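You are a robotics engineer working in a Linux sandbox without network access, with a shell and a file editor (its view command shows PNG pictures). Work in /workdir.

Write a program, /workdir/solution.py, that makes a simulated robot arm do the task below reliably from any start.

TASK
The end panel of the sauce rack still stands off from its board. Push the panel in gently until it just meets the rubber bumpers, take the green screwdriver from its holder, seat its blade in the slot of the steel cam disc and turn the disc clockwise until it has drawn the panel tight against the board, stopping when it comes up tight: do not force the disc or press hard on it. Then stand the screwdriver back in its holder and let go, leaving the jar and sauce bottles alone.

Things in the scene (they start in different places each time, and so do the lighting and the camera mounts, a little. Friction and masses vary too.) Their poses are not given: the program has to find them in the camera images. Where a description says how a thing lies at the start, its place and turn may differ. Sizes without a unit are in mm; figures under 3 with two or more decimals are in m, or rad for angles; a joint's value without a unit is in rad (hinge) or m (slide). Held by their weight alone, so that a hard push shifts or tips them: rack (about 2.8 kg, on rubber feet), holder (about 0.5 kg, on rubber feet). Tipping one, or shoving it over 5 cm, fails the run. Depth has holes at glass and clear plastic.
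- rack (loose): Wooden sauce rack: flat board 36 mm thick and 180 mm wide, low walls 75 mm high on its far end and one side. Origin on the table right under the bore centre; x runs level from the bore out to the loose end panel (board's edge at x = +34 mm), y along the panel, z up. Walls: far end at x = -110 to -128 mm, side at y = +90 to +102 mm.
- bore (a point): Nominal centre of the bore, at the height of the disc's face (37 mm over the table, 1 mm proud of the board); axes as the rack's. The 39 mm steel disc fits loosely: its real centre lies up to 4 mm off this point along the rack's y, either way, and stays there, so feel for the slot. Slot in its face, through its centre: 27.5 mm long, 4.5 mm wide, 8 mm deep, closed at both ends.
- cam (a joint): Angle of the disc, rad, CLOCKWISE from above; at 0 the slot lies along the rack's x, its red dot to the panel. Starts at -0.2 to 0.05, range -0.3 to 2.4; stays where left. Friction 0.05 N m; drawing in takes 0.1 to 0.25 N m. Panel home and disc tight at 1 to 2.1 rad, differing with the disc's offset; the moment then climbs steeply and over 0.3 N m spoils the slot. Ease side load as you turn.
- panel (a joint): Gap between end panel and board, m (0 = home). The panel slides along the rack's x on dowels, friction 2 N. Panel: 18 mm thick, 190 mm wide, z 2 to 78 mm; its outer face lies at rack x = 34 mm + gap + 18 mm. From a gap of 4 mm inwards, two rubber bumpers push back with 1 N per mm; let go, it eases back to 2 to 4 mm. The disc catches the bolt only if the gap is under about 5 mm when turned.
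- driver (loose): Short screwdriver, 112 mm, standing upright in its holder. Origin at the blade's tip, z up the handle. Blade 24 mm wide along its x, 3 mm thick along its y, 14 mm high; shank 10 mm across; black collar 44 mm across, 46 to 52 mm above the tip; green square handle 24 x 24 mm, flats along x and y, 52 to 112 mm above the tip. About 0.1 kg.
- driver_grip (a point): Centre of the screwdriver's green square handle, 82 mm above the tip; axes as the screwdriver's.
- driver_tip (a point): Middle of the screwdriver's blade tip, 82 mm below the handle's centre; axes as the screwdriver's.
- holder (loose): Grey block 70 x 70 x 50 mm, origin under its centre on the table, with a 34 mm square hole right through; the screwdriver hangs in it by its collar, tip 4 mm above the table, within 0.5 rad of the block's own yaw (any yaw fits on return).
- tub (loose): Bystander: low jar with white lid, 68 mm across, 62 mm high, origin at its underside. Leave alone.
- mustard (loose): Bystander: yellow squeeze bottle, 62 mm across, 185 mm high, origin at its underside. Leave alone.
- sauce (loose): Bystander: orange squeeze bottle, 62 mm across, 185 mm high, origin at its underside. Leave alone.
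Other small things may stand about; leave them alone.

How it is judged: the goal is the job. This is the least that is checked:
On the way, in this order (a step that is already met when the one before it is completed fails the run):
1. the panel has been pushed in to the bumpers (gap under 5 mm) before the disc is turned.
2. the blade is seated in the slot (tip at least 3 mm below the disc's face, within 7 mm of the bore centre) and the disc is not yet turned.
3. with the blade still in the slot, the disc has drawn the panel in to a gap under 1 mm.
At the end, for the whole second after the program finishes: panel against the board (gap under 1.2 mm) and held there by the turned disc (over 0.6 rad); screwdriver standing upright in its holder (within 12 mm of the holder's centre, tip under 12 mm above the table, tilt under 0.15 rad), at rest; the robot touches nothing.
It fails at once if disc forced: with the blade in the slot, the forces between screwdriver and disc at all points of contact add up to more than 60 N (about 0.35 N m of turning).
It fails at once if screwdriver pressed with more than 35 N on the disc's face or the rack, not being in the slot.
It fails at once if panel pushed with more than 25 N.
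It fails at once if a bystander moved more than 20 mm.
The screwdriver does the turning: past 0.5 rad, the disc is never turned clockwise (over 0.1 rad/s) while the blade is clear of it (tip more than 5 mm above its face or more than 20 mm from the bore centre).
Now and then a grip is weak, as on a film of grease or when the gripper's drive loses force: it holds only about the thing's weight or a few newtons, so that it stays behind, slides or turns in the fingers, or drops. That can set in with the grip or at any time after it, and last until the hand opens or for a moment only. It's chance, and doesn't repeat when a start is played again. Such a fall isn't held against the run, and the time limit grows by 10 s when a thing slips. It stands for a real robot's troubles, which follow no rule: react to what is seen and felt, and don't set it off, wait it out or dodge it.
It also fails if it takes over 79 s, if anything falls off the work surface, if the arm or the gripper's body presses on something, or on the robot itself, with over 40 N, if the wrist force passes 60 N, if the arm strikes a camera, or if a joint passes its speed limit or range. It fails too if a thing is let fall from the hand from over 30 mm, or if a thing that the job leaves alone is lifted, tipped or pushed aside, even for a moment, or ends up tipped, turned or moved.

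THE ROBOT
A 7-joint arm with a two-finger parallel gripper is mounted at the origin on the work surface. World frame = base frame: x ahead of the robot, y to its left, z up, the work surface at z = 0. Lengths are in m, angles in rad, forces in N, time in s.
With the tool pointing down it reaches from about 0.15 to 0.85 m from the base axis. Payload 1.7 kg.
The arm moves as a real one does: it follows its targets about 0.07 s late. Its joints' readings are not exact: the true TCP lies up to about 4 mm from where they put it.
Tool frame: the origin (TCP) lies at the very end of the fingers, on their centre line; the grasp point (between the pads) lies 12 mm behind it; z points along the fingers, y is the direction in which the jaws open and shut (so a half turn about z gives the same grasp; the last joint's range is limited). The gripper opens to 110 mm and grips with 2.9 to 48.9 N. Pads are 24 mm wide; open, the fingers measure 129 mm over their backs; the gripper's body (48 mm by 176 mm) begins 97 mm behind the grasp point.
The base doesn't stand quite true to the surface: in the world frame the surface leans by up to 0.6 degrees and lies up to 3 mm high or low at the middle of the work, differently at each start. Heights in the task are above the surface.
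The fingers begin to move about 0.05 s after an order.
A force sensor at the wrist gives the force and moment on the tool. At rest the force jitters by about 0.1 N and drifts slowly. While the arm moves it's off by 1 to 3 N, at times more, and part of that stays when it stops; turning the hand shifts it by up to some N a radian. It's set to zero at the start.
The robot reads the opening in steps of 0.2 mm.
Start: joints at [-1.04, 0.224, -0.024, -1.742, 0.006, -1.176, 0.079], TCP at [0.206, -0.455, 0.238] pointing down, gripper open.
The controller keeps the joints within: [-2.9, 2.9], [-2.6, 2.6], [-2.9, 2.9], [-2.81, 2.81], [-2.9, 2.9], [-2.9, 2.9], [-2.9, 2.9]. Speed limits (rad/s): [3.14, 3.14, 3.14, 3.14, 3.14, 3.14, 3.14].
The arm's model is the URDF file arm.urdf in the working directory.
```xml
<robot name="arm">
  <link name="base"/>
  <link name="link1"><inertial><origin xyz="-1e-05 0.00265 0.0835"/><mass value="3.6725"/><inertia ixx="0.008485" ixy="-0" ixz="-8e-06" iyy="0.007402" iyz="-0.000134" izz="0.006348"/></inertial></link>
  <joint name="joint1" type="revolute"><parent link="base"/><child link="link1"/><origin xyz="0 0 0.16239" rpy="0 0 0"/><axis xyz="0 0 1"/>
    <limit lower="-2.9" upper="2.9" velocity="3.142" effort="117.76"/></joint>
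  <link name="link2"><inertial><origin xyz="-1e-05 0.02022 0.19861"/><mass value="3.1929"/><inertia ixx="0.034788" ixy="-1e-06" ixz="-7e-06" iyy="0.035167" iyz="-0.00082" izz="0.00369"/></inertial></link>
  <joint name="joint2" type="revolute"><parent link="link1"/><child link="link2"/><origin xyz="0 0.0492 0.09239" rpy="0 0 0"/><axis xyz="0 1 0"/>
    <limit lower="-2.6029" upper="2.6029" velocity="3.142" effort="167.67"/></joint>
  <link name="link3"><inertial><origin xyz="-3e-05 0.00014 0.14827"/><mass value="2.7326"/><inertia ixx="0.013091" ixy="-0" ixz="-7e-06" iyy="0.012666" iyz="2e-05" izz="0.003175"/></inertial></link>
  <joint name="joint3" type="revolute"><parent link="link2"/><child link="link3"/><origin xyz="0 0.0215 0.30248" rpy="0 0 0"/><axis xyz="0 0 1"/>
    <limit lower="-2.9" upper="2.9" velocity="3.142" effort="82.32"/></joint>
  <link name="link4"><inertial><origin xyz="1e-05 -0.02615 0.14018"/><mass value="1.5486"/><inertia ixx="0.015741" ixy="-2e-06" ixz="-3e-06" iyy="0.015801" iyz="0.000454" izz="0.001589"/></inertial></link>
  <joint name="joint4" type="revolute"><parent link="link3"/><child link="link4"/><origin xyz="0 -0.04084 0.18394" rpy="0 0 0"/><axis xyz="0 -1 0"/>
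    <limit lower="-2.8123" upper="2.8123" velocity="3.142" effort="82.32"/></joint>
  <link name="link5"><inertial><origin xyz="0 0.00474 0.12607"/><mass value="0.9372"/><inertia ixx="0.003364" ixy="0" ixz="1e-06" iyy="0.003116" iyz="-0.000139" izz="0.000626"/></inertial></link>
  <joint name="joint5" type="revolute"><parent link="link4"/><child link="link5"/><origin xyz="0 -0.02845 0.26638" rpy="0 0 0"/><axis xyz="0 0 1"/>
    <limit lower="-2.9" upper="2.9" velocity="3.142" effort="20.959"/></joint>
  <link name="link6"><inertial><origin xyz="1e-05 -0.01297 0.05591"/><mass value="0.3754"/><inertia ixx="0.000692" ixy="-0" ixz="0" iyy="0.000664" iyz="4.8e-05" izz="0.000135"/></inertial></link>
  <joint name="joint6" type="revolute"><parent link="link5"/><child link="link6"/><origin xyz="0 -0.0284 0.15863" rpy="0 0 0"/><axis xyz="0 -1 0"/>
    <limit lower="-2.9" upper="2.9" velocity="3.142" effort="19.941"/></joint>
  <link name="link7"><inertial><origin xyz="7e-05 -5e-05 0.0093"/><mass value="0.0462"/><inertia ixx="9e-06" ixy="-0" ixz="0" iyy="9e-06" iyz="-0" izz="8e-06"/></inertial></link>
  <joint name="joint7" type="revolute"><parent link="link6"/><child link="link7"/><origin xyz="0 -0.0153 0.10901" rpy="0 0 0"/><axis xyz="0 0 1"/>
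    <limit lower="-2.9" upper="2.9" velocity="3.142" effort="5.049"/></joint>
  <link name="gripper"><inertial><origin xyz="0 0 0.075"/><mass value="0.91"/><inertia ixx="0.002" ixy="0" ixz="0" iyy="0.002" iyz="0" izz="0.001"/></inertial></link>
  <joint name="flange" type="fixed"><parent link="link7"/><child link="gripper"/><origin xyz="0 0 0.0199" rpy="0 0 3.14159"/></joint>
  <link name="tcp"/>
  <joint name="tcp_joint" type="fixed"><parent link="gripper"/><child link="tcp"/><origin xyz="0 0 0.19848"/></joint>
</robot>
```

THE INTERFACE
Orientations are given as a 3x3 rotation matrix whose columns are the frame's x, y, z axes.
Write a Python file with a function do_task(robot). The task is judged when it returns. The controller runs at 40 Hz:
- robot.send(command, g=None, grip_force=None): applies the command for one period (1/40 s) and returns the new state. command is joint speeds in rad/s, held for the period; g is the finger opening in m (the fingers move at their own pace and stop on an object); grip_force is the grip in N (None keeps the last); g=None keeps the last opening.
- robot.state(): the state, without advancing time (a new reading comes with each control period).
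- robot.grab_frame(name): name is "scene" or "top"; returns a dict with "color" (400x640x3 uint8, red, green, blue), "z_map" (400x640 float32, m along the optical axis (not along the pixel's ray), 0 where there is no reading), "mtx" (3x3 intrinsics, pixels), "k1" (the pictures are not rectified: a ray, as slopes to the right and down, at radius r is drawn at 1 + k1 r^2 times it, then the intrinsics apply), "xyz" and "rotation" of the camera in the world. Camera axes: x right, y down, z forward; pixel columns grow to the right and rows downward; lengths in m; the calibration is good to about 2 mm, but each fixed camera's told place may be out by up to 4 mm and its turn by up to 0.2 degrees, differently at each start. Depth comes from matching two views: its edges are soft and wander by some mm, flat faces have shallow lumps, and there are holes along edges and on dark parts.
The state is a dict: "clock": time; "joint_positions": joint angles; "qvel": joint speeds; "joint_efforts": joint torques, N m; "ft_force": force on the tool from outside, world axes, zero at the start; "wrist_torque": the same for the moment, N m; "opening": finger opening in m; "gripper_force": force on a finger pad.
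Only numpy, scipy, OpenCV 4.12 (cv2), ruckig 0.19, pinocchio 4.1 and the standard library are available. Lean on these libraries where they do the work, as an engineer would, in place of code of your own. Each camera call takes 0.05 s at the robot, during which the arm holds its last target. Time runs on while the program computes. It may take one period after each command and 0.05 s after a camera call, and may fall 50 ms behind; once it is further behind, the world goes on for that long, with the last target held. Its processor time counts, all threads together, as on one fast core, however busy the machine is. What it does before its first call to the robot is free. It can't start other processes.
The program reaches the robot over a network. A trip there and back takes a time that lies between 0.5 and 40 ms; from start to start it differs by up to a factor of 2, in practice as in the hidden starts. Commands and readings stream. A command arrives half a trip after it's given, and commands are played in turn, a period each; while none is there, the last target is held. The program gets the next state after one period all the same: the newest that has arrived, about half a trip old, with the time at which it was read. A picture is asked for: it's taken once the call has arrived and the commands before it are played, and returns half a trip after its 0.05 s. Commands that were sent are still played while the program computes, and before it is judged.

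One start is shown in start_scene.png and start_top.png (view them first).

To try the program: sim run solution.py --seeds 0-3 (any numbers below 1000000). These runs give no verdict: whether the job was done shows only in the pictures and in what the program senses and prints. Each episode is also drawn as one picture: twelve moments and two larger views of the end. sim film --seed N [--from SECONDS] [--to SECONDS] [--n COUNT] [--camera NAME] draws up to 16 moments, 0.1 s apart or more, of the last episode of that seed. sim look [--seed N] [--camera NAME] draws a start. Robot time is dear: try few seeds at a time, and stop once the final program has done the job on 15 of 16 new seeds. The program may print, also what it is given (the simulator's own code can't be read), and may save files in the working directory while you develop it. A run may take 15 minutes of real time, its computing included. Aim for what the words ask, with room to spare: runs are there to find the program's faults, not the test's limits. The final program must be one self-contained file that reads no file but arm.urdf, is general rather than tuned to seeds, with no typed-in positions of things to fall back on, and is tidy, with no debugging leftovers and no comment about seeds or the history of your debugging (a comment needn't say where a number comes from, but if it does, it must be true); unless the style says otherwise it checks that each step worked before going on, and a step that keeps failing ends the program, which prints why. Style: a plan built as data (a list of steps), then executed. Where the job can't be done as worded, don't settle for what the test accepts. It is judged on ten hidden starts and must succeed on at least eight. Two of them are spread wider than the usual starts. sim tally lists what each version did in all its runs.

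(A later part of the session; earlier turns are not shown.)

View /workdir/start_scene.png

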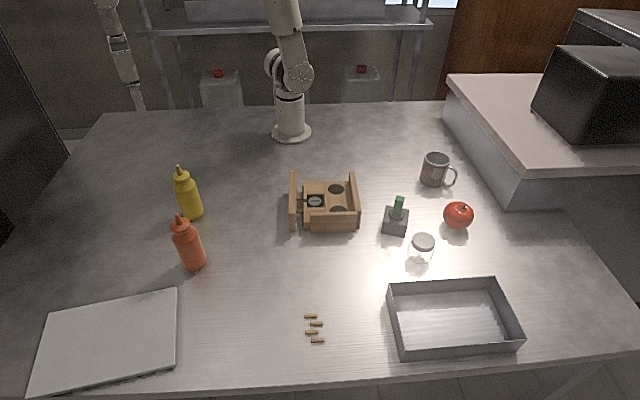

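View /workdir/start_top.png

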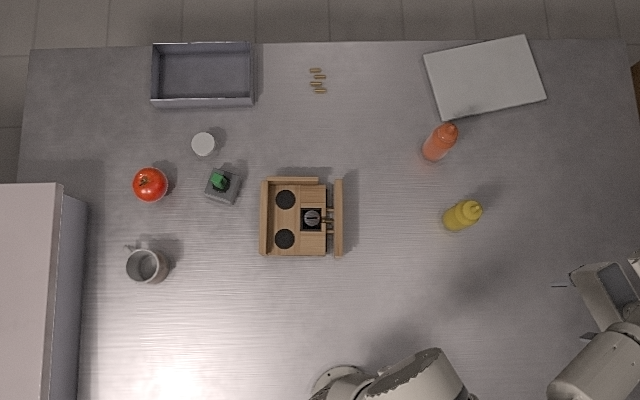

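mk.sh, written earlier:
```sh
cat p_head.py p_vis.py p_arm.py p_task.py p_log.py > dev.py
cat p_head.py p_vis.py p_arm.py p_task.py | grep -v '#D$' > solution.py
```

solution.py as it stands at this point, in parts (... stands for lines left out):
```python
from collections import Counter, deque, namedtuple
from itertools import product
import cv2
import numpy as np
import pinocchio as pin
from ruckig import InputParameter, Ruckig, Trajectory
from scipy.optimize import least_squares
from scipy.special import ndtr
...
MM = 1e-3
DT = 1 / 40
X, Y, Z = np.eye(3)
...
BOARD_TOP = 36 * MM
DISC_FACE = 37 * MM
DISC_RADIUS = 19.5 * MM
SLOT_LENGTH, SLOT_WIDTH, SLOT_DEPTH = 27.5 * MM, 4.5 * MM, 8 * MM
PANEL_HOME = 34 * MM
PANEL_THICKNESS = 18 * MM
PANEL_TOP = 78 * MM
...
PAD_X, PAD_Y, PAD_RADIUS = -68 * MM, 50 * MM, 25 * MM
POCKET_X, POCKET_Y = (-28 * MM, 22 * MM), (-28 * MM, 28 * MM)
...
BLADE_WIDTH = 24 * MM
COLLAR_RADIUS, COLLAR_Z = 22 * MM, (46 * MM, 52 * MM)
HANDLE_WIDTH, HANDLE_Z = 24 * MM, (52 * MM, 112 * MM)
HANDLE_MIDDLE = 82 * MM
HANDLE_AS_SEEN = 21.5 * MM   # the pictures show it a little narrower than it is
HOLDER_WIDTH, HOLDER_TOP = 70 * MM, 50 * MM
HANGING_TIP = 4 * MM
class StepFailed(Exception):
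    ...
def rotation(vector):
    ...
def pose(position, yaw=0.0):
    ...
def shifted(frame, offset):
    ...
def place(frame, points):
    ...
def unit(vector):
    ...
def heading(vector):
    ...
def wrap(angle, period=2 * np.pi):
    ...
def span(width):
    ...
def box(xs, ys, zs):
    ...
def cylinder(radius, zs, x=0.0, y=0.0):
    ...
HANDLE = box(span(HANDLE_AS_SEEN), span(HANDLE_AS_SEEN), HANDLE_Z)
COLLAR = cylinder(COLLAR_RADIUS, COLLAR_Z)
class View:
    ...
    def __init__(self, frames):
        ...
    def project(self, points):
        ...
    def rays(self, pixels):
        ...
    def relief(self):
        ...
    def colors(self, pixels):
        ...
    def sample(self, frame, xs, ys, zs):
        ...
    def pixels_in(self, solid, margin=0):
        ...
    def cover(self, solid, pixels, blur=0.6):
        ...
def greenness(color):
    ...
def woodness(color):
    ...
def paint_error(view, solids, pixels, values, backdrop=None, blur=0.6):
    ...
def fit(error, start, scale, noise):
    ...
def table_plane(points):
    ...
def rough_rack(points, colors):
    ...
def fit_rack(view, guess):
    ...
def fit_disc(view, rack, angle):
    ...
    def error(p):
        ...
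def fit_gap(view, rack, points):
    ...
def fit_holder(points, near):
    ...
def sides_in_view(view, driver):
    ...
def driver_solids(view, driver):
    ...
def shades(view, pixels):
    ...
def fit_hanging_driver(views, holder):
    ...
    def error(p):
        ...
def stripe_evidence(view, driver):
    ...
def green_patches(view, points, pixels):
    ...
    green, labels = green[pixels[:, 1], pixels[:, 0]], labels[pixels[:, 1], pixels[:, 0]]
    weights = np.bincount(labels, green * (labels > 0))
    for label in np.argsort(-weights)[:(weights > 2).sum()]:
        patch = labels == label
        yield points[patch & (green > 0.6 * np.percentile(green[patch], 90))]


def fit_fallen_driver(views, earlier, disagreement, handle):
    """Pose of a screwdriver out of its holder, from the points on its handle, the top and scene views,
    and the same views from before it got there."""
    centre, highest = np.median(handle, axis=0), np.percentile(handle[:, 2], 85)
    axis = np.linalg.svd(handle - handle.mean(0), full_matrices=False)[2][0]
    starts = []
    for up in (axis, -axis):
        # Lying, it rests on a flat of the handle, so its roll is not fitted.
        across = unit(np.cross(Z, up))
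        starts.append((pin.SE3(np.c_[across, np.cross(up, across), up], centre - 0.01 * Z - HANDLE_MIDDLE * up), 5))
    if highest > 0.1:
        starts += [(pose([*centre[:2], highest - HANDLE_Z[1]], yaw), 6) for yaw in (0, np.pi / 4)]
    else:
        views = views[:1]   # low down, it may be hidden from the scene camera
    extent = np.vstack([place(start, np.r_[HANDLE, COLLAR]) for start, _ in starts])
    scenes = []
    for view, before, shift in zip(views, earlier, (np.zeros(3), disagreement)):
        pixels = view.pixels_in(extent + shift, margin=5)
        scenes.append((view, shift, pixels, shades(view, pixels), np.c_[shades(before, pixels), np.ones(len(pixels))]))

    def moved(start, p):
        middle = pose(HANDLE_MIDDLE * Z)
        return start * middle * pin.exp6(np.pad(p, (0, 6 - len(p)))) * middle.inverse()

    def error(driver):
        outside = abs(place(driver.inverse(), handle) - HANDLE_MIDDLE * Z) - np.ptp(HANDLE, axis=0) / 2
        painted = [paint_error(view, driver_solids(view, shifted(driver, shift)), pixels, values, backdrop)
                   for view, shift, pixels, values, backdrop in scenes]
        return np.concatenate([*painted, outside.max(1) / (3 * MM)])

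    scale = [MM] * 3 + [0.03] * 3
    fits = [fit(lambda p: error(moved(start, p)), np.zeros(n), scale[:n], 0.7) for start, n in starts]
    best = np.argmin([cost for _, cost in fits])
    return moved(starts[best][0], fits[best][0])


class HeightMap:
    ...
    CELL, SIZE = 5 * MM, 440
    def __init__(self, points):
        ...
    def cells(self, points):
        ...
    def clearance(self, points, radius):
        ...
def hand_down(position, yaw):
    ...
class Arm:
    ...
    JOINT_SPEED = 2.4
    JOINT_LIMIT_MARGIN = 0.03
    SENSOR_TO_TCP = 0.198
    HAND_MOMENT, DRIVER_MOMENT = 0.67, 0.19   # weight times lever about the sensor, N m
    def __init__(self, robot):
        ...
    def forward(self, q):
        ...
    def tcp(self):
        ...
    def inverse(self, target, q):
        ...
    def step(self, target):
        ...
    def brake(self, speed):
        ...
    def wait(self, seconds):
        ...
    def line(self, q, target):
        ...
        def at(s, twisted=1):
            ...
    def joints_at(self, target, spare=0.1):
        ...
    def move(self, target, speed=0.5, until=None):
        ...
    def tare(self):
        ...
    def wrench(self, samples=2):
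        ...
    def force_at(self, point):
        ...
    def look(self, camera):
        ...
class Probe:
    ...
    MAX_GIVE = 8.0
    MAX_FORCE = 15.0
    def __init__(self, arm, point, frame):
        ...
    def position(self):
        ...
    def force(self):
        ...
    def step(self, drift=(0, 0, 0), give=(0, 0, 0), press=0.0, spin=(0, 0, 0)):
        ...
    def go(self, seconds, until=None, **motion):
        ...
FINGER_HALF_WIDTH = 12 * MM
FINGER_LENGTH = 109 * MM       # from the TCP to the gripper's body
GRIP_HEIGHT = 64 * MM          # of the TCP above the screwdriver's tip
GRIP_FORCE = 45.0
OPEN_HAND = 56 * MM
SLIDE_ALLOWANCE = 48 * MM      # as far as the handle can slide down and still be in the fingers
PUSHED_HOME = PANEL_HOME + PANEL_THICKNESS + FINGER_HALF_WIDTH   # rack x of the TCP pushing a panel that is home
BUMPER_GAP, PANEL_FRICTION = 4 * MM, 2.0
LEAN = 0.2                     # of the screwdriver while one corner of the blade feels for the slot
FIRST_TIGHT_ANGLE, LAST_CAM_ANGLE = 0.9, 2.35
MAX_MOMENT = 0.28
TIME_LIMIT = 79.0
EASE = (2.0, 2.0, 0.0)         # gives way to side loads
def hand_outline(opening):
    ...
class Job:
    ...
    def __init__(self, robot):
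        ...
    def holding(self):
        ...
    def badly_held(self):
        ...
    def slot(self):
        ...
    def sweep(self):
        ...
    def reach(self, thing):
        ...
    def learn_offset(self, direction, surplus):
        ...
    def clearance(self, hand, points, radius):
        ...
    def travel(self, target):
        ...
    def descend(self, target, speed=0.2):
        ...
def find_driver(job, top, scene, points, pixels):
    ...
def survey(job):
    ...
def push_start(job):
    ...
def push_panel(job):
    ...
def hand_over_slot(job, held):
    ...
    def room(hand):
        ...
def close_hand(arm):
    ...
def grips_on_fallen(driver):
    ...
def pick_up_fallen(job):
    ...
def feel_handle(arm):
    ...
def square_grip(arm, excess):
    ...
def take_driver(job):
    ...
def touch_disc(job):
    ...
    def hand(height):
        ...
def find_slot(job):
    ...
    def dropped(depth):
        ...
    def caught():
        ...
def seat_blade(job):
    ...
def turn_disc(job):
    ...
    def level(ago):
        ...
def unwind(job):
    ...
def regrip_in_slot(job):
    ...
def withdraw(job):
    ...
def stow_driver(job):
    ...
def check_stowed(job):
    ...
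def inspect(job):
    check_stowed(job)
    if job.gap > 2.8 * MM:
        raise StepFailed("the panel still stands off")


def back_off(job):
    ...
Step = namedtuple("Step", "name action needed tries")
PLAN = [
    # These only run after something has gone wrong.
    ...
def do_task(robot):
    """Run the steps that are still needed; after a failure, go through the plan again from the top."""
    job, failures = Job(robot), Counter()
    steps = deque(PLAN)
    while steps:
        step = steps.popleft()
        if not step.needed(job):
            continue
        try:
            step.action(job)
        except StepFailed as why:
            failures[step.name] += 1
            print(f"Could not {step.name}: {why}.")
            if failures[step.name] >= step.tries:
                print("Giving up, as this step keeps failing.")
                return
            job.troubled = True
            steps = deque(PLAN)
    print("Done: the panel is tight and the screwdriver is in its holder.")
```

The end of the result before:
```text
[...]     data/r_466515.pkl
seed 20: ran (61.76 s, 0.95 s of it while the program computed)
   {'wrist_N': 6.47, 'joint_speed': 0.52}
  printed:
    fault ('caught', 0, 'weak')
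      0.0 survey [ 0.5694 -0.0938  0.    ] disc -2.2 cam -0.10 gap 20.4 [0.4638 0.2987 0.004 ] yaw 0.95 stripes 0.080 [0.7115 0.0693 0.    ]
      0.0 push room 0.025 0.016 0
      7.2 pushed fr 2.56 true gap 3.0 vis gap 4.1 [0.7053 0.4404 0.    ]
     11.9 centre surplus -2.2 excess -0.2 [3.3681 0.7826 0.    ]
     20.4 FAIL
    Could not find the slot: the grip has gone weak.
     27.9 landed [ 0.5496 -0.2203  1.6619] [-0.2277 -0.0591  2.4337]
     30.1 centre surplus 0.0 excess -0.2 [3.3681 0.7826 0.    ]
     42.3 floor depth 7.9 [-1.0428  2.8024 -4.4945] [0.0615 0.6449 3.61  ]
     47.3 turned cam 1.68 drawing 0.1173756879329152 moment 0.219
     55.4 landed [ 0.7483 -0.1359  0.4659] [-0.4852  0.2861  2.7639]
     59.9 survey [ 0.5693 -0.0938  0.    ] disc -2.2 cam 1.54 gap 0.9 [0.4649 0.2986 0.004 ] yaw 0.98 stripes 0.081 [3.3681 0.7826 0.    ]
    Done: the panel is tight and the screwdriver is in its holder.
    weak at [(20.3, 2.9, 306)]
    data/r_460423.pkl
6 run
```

```bash
cd /workdir; python3 - <<'E'
def rep(a,b):
    global s
    assert a in s,a
    s=s.replace(a,b)
s=open('p_vis.py').read()
rep("    return moved(starts[best][0], fits[best][0])\n",'''    return settled(moved(starts[best][0], fits[best][0]))


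def settled(driver):
    """On the table or the board, the screwdriver rests on its collar and the handle's end, at a known slope."""
    slope = -np.arctan((COLLAR_RADIUS - HANDLE_WIDTH / 2) / (HANDLE_Z[1] - COLLAR_Z[1]))
    middle, axis = place(driver, HANDLE_MIDDLE * Z), driver.rotation[:, 2]
    for surface in (0, BOARD_TOP):
        height = surface + (COLLAR_RADIUS + HANDLE_WIDTH / 2) / 2
        if abs(middle[2] - height) < 6 * MM and abs(np.arcsin(axis[2]) - slope) < 0.14:
            up = np.r_[np.cos(slope) * unit(axis[:2]), np.sin(slope)]
            return lying(np.r_[middle[:2], height], up)
    return driver
''')
rep('''    starts = []
    for up in (axis, -axis):
        # Lying, it rests on a flat of the handle, so its roll is not fitted.
        across = unit(np.cross(Z, up))
        starts.append((pin.SE3(np.c_[across, np.cross(up, across), up], centre - 0.01 * Z - HANDLE_MIDDLE * up), 5))
''','''    # Starting poses, each with its number of freedoms: the roll of a lying screwdriver is not fitted.
    starts = [(lying(centre - 0.01 * Z, up), 5) for up in (axis, -axis)]
''')
rep("def fit_fallen_driver(",'''def lying(middle, up):
    """Pose of a screwdriver lying on a flat of its handle, from the handle's middle and the way from tip to handle."""
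    across = unit(np.cross(Z, up))
    return pin.SE3(np.c_[across, np.cross(up, across), up], middle - HANDLE_MIDDLE * up)


def fit_fallen_driver(''')
open('p_vis.py','w').write(s)
s=open('p_task.py').read()
rep('''    print("Done: the panel is tight and the screwdriver is in its holder.")''','''    print(f"Done: the disc came up tight at {job.cam:.2f} rad and the screwdriver is back in its holder.")''')
rep('''        raise StepFailed("the panel still stands off")
''','''        raise StepFailed("the panel still stands off")
    off_centre = np.linalg.norm((job.driver.translation - job.hole.translation)[:2])
    print(f"Seen: panel gap {job.gap / MM:.1f} mm, screwdriver {off_centre / MM:.1f} mm from the holder's middle.")
''')
open('p_task.py','w').write(s)
s=open('p_head.py').read()
s='''"""Push the sauce rack's end panel in, lock it by turning the cam disc with the screwdriver, and put that back.

The top camera gives the layout to about a centimetre, and touch does the rest: the panel's bumpers and the first
finger to meet the handle correct the camera's error, one corner of the leaning blade finds the slot, and the
moment at the wrist tells when the disc is tight. PLAN, at the end, lists the steps.
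"""
'''+s
open('p_head.py','w').write(s)
E
sh mk.sh; cat solution.py | sed -n '1,400p'
```

```bash
cd /workdir; sed -n '401,760p' solution.py
```

```bash
cd /workdir; sed -n '761,1200p' solution.py; awk 'length>120{print FILENAME": "FNR" "length}' solution.py
```

```text
"""Push the sauce rack's end panel in, lock it by turning the cam disc with the screwdriver, and put that back.

The top camera gives the layout to about a centimetre, and touch does the rest: the panel's bumpers and the first
finger to meet the handle correct the camera's error, one corner of the leaning blade finds the slot, and the
moment at the wrist tells when the disc is tight. PLAN, at the end, lists the steps.
"""
from collections import Counter, deque, namedtuple
from itertools import product

import cv2
import numpy as np
import pinocchio as pin
from ruckig import InputParameter, Ruckig, Trajectory
from scipy.optimize import least_squares
from scipy.special import ndtr

cv2.setNumThreads(1)

MM = 1e-3
DT = 1 / 40
X, Y, Z = np.eye(3)

# Rack, in its own frame.
BOARD_TOP = 36 * MM
DISC_FACE = 37 * MM
DISC_RADIUS = 19.5 * MM
SLOT_LENGTH, SLOT_WIDTH, SLOT_DEPTH = 27.5 * MM, 4.5 * MM, 8 * MM
PANEL_HOME = 34 * MM
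PANEL_THICKNESS = 18 * MM
PANEL_TOP = 78 * MM
# Marks on the board: two round black pads and the dark pocket round the disc.
PAD_X, PAD_Y, PAD_RADIUS = -68 * MM, 50 * MM, 25 * MM
POCKET_X, POCKET_Y = (-28 * MM, 22 * MM), (-28 * MM, 28 * MM)

# Screwdriver, from its tip.
BLADE_WIDTH = 24 * MM
COLLAR_RADIUS, COLLAR_Z = 22 * MM, (46 * MM, 52 * MM)
HANDLE_WIDTH, HANDLE_Z = 24 * MM, (52 * MM, 112 * MM)
HANDLE_MIDDLE = 82 * MM
HANDLE_AS_SEEN = 21.5 * MM   # the pictures show it a little narrower than it is
HOLDER_WIDTH, HOLDER_TOP = 70 * MM, 50 * MM
HANGING_TIP = 4 * MM


class StepFailed(Exception):
    pass


# ---------------------------------------------------------------- geometry

def rotation(vector):
    return pin.exp3(np.asarray(vector, float))


def pose(position, yaw=0.0):
    return pin.SE3(rotation(yaw * Z), np.asarray(position, float))


def shifted(frame, offset):
    return pin.SE3(frame.rotation, frame.translation + offset)


def place(frame, points):
    return np.asarray(points) @ frame.rotation.T + frame.translation


def unit(vector):
    return vector / np.linalg.norm(vector)


def heading(vector):
    return np.arctan2(vector[1], vector[0])


def wrap(angle, period=2 * np.pi):
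    return (angle + period / 2) % period - period / 2


def span(width):
    return -width / 2, width / 2


def box(xs, ys, zs):
    return np.array([(x, y, z) for x in xs for y in ys for z in zs])


def cylinder(radius, zs, x=0.0, y=0.0):
    angles = np.linspace(0, 2 * np.pi, 24, endpoint=False)
    return np.array([(x + radius * np.cos(a), y + radius * np.sin(a), z) for a in angles for z in zs])


HANDLE = box(span(HANDLE_AS_SEEN), span(HANDLE_AS_SEEN), HANDLE_Z)
COLLAR = cylinder(COLLAR_RADIUS, COLLAR_Z)


# ---------------------------------------------------------------- vision

class View:
    """A few frames of one camera, averaged."""

    def __init__(self, frames):
        first = frames[0]
        self.origin, self.axes = first["xyz"], first["rotation"]
        self.mtx = first["mtx"]
        self.distortion = np.array([first["k1"], 0, 0, 0])
        self.color = np.mean([f["color"] for f in frames], axis=0, dtype=np.float32)
        depths = np.array([f["z_map"] for f in frames])
        self.depth = depths.sum(0) / np.maximum((depths > 0).sum(0), 1)

    def project(self, points):
        local = (np.asarray(points) - self.origin) @ self.axes
        slopes = local[..., :2] / local[..., 2:]
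        slopes = slopes * (1 + self.distortion[0] * (slopes ** 2).sum(-1, keepdims=True))
        return slopes * np.diag(self.mtx)[:2] + self.mtx[:2, 2]

    def rays(self, pixels):
        slopes = cv2.undistortPoints(np.reshape(pixels, (-1, 1, 2)).astype(float), self.mtx, self.distortion)
        return np.c_[slopes[:, 0], np.ones(len(slopes))] @ self.axes.T

    def relief(self):
        """Points on and over the table, with their heights taken from it, and their pixels."""
        v, u = np.nonzero(self.depth > 0)
        pixels = np.c_[u, v]
        points = self.origin + self.rays(pixels) * self.depth[v, u, None]
        plane = table_plane(points)
        points[:, 2] -= points[:, :2] @ plane[:2] + plane[2]
        keep = (np.linalg.norm(points[:, :2], axis=1) < 1.0) & (points[:, 2] > -0.02) & (points[:, 2] < 0.22)
        return points[keep], pixels[keep]

    def colors(self, pixels):
        return self.color[pixels[:, 1], pixels[:, 0]]

    def sample(self, frame, xs, ys, zs):
        """Colours on a flat grid of points, given by their coordinates in a frame; rows run along y."""
        grid = np.stack(np.meshgrid(xs, ys, zs), -1).reshape(len(ys), -1, 3)
        at = self.project(place(frame, grid)).astype(np.float32)
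        return cv2.remap(self.color, at[..., 0], at[..., 1], cv2.INTER_LINEAR)

    def pixels_in(self, solid, margin=0):
        mask = np.zeros(self.depth.shape, np.uint8)
        cv2.fillConvexPoly(mask, cv2.convexHull(np.round(self.project(solid)).astype(np.int32)), 1)
        v, u = np.nonzero(cv2.dilate(mask, np.ones((2 * margin + 1,) * 2, np.uint8)))
        return np.c_[u, v]

    def cover(self, solid, pixels, blur=0.6):
        """How much of each pixel a convex solid covers."""
        corners = self.project(solid)
        hull = corners[cv2.convexHull(corners.astype(np.float32), returnPoints=False)[:, 0]]
        edges = np.roll(hull, -1, axis=0) - hull
        normals = edges[:, ::-1] * [1, -1] / (np.linalg.norm(edges, axis=1, keepdims=True) + 1e-12)
        return ndtr(-(pixels @ normals.T - (hull * normals).sum(1)).max(1) / blur)


def greenness(color):
    red, green, blue = np.moveaxis(color, -1, 0)
    return (green - np.maximum(red, blue)) / (green + 20)


def woodness(color):
    red, _, blue = np.moveaxis(color, -1, 0)
    return (red - blue) / (red + 20)


def paint_error(view, solids, pixels, values, backdrop=None, blur=0.6):
    """Picture minus a painting of the solids (back to front), each in the flat shade that suits best."""
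    layers = np.ones((len(pixels), 1)) if backdrop is None else backdrop
    for solid in solids:
        cover = view.cover(solid, pixels, blur)[:, None]
        layers = np.c_[layers * (1 - cover), cover]
    shades = np.linalg.solve(layers.T @ layers + 1e-6 * np.eye(layers.shape[1]), layers.T @ values)
    return (values - layers @ shades).ravel()


def fit(error, start, scale, noise):
    """Robust least squares; scale is a small step of each parameter."""
    start, scale = np.array(start, float), np.array(scale)
    result = least_squares(lambda x: error(start + (x - 10) * scale), np.full(len(start), 10.0),
                           loss="soft_l1", f_scale=noise, diff_step=0.01, xtol=1e-3, max_nfev=20)
    return start + (result.x - 10) * scale, result.cost


def table_plane(points):
    """Coefficients of z = a x + b y + c, from the points in reach that lie near z = 0."""
    reach = np.linalg.norm(points[:, :2], axis=1)
    points = points[(points[:, 0] > 0.2) & (reach < 0.85) & (abs(points[:, 2]) < 0.025)][::5]
    design = np.c_[points[:, :2], np.ones(len(points))]
    keep = np.ones(len(points), bool)
    for limit in (0.010, 0.006, 0.004, 0.004):
        plane = np.linalg.lstsq(design[keep], points[keep, 2], rcond=None)[0]
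        keep = abs(design @ plane - points[:, 2]) < limit
    return plane


def rough_rack(points, colors):
    """Rack pose (x, y, yaw) from matching its relief against the wood-coloured points."""
    cell, half = 4 * MM, 45
    wood = points[(woodness(colors) > 0.15) & (greenness(colors) < -0.05) & (greenness(colors) > -0.4)
                  & (points[:, 2] > 0.025) & (points[:, 2] < 0.09)]
    if len(wood) < 1000:
        raise StepFailed("no rack in view")
    centre = np.median(wood[:, :2], axis=0)
    for _ in range(3):
        centre = wood[np.linalg.norm(wood[:, :2] - centre, axis=1) < 0.14, :2].mean(0)
    size = 2 * half + 31
    index = np.round((wood[:, :2] - centre) / cell).astype(int) + size // 2
    inside = ((index >= 0) & (index < size)).all(1)
    relief = np.zeros((size, size), np.float32)
    np.maximum.at(relief, (index[inside, 1], index[inside, 0]), wood[inside, 2])
    middle = -30 * MM
    fixed = [((-110, 34), (-90, 90), BOARD_TOP), ((-128, -110), (-90, 90), 0.075), ((-110, 10), (90, 102), 0.075)]
    best = (-1, None)
    for yaw, gap in product(np.arange(-np.pi, np.pi, 0.06), (4, 14, 24, 34)):
        model = np.zeros((2 * half + 1,) * 2, np.float32)
        for xs, ys, height in [*fixed, ((34 + gap, 52 + gap), (-95, 95), PANEL_TOP)]:
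            corners = place(pose([0, 0, 0], yaw), box(xs, ys, [0]) * MM - middle * X)[:, :2] / cell + half
            cv2.fillConvexPoly(model, cv2.convexHull(np.round(corners * 16).astype(np.int32)), height, shift=4)
        _, score, _, at = cv2.minMaxLoc(cv2.matchTemplate(relief, model, cv2.TM_CCOEFF_NORMED))
        if score > best[0]:
            xy = centre + (np.array(at) - 15) * cell - middle * np.array([np.cos(yaw), np.sin(yaw)])
            best = (score, [*xy, yaw])
    if best[0] < 0.6:
        raise StepFailed("the wooden thing in view does not match the rack")
    return best[1]


def fit_rack(view, guess):
    """Rack pose (x, y, yaw) that lays the board's dark marks on the picture."""
    face = [BOARD_TOP]
    marks = [cylinder(PAD_RADIUS, face, PAD_X, PAD_Y), cylinder(PAD_RADIUS, face, PAD_X, -PAD_Y),
             box(POCKET_X, POCKET_Y, face)]
    for blur in (2.0, 0.6):
        rack = pose([*guess[:2], 0], guess[2])
        pixels = view.pixels_in(place(rack, box((-0.1, 0.019), span(0.164), face)))
        pixels = pixels[view.cover(place(rack, cylinder(DISC_RADIUS + 5 * MM, face)), pixels) < 0.5]
        color = view.colors(pixels)
        values = woodness(color) if blur > 1 else color[:, 0] / np.median(color[:, 0]) / 2
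        guess, _ = fit(lambda p: paint_error(view, [place(pose([*p[:2], 0], p[2]), m) for m in marks],
                                             pixels, values, blur=blur), guess, [MM, MM, 0.01], 0.05)
    return guess


def fit_disc(view, rack, angle):
    """Disc centre (x, y) in the rack's frame and the slot's anticlockwise angle from the rack's x."""
    face = [DISC_FACE]
    slot = box(span(SLOT_LENGTH), span(SLOT_WIDTH), face)
    pixels = view.pixels_in(place(rack, box((-0.023, 0.019), span(0.049), face)))
    values = np.log(view.colors(pixels).mean(1) + 30)

    def error(p):
        disc = rack * pose([p[0], p[1], 0], p[2])
        return paint_error(view, [place(disc, cylinder(DISC_RADIUS, face)), place(disc * pose(p[3] * Y), slot)],
                           pixels, values)

    starts = [[0, y * MM, angle + turn, 0] for y in range(-5, 6) for turn in (-0.2, 0, 0.2)]
    return fit(error, min(starts, key=lambda p: (error(p) ** 2).sum()), [MM, MM, 0.05, MM], 0.15)[0][:3]


def fit_gap(view, rack, points):
    """Gap between panel and board: roughly from depth, then from where the wood's colour ends."""
    local = place(rack.inverse(), points)
    top = local[(abs(local[:, 0] - 0.075) < 0.05) & (abs(local[:, 1]) < 0.07) & (abs(local[:, 2] - PANEL_TOP) < 0.012)]
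    if len(top) < 100:
        raise StepFailed("the panel is not in view")
    xs = np.median(top[:, 0]) + np.arange(0, 25, 0.2) * MM
    profile = view.sample(rack, xs, np.linspace(-0.075, 0.075, 60), [PANEL_TOP]).mean(0)
    wood = profile[:, 0] - profile[:, 2]
    edge = xs[np.argmax(wood < (wood[0] + wood[-1]) / 2)]
    # Where the camera sees the panel's shaded outer face, the colour fades about half way across it.
    camera = place(rack.inverse(), view.origin)
    face = max(0, (camera[0] - edge) / camera[2] * PANEL_TOP)
    return edge - face / 2 - PANEL_HOME - PANEL_THICKNESS


def fit_holder(points, near):
    """Holder pose from the outline of its top in the depth map."""
    top = points[(np.linalg.norm(points[:, :2] - near, axis=1) < 0.056) & (abs(points[:, 2] - HOLDER_TOP) < 0.007)]
    if len(top) < 150:
        raise StepFailed("no holder under the screwdriver")
    centre, _, angle = cv2.minAreaRect((top[:, :2] / MM).astype(np.float32))
    return pose([centre[0] * MM, centre[1] * MM, 0], np.radians(angle))


def sides_in_view(view, driver):
    """The handle's sides that a view sees: quarter turns from the screwdriver's x, frame, and how squarely."""
    for quarter in range(4):
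        side = driver * pose([0, 0, 0], quarter * np.pi / 2)
        sight = view.origin - place(side, [HANDLE_AS_SEEN / 2, 0, HANDLE_MIDDLE])
        squareness = sight @ side.rotation[:, 0] / np.linalg.norm(sight)
        if squareness > 0:
            yield quarter, side, squareness


def driver_solids(view, driver):
    """Collar and handle faces, back to front."""
    faces = [place(side, box([HANDLE_AS_SEEN / 2], span(HANDLE_AS_SEEN), HANDLE_Z))
             for _, side, _ in sides_in_view(view, driver)]
    return [place(driver, COLLAR), *faces, place(driver, HANDLE[1::2])]


def shades(view, pixels):
    """Pixel colours, with the shadows lifted."""
    return np.sqrt(view.colors(pixels))


def fit_hanging_driver(views, holder):
    """The screwdriver in its holder: its yaw (to a quarter turn) and its (x, y) as each view has it."""
    hanging = pose(holder.translation + HANGING_TIP * Z)
    scenes = []
    for view in views:
        pixels = view.pixels_in(place(hanging, HANDLE), margin=12)
        weights = np.maximum(greenness(view.colors(pixels)) - 0.04, 0)
        if weights.sum() < 1:
            continue
        ray = view.rays(weights @ pixels / weights.sum())[0]
        xy = (view.origin + ray * (HANGING_TIP + HANDLE_MIDDLE - view.origin[2]) / ray[2])[:2]
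        pixels = view.pixels_in(place(pose([*xy, HANGING_TIP]), np.r_[HANDLE, COLLAR]), margin=4)
        block = pin.SE3(holder.rotation, np.r_[xy, 0])
        cover = view.cover(place(block, box(span(HOLDER_WIDTH), span(HOLDER_WIDTH), [HOLDER_TOP])), pixels)
        scenes.append((view, xy, pixels, shades(view, pixels), np.c_[cover, 1 - cover]))

    def error(p):
        return np.concatenate([
            paint_error(view, driver_solids(view, pose([*xy, HANGING_TIP], p[0])), pixels, values, backdrop)
            for xy, (view, _, pixels, values, backdrop) in zip(p[1:].reshape(-1, 2), scenes)])

    places = np.ravel([scene[1] for scene in scenes])
    fits = [fit(error, [yaw, *places], [0.05] + [MM] * len(places), 0.7) for yaw in (-0.52, 0, 0.52)]
    best = min(fits, key=lambda f: f[1])[0]
    return best[0], best[1:].reshape(-1, 2)


def stripe_evidence(view, driver):
    """Positive if the handle's dark stripes are on its y sides, as they are when the blade lies along x."""
    evidence = 0.0
    for quarter, side, squareness in sides_in_view(view, driver):
        across = view.sample(side, [HANDLE_AS_SEEN / 2], np.linspace(-0.009, 0.009, 7),
                             HANDLE_MIDDLE + np.linspace(-0.016, 0.016, 9)).mean(1)
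        green = across[:, 1]
        dip = 1 - green[2:5].min() / min(green[:2].max(), green[5:].max())
        # Glare fades the stripe as it fades the green; a side seen at a slant shows little either way.
        expected = max(greenness(across).max(), 0.03)
        evidence += (1 if quarter % 2 else -1) * squareness ** 2 * (np.clip(dip, 0, expected) - expected / 2)
    return evidence


def green_patches(view, points, pixels):
    """The points of each green patch over the table, the greenest patch first."""
    green = greenness(view.color)
    _, labels = cv2.connectedComponents((green > 0.035 + max(np.median(green), 0)).astype(np.uint8))
    green, labels = green[pixels[:, 1], pixels[:, 0]], labels[pixels[:, 1], pixels[:, 0]]
    weights = np.bincount(labels, green * (labels > 0))
    for label in np.argsort(-weights)[:(weights > 2).sum()]:
        patch = labels == label
        yield points[patch & (green > 0.6 * np.percentile(green[patch], 90))]


def lying(middle, up):
    """Pose of a screwdriver lying on a flat of its handle, from the handle's middle and the way from tip to handle."""
    across = unit(np.cross(Z, up))
    return pin.SE3(np.c_[across, np.cross(up, across), up], middle - HANDLE_MIDDLE * up)


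def fit_fallen_driver(views, earlier, disagreement, handle):
    """Pose of a screwdriver out of its holder, from the points on its handle, the top and scene views,
    and the same views from before it got there."""
    centre, highest = np.median(handle, axis=0), np.percentile(handle[:, 2], 85)
    axis = np.linalg.svd(handle - handle.mean(0), full_matrices=False)[2][0]
    # Starting poses, each with its number of freedoms: the roll of a lying screwdriver is not fitted.
    starts = [(lying(centre - 0.01 * Z, up), 5) for up in (axis, -axis)]
    if highest > 0.1:
        starts += [(pose([*centre[:2], highest - HANDLE_Z[1]], yaw), 6) for yaw in (0, np.pi / 4)]
    else:
        views = views[:1]   # low down, it may be hidden from the scene camera
    extent = np.vstack([place(start, np.r_[HANDLE, COLLAR]) for start, _ in starts])
    scenes = []
    for view, before, shift in zip(views, earlier, (np.zeros(3), disagreement)):
        pixels = view.pixels_in(extent + shift, margin=5)
        scenes.append((view, shift, pixels, shades(view, pixels), np.c_[shades(before, pixels), np.ones(len(pixels))]))

    def moved(start, p):
        middle = pose(HANDLE_MIDDLE * Z)
        return start * middle * pin.exp6(np.pad(p, (0, 6 - len(p)))) * middle.inverse()

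    def error(driver):
        outside = abs(place(driver.inverse(), handle) - HANDLE_MIDDLE * Z) - np.ptp(HANDLE, axis=0) / 2
        painted = [paint_error(view, driver_solids(view, shifted(driver, shift)), pixels, values, backdrop)
                   for view, shift, pixels, values, backdrop in scenes]
        return np.concatenate([*painted, outside.max(1) / (3 * MM)])

    scale = [MM] * 3 + [0.03] * 3
    fits = [fit(lambda p: error(moved(start, p)), np.zeros(n), scale[:n], 0.7) for start, n in starts]
    best = np.argmin([cost for _, cost in fits])
    return settled(moved(starts[best][0], fits[best][0]))


def settled(driver):
    """On the table or the board, the screwdriver rests on its collar and the handle's end, at a known slope."""
    slope = -np.arctan((COLLAR_RADIUS - HANDLE_WIDTH / 2) / (HANDLE_Z[1] - COLLAR_Z[1]))
    middle, axis = place(driver, HANDLE_MIDDLE * Z), driver.rotation[:, 2]
    for surface in (0, BOARD_TOP):
```

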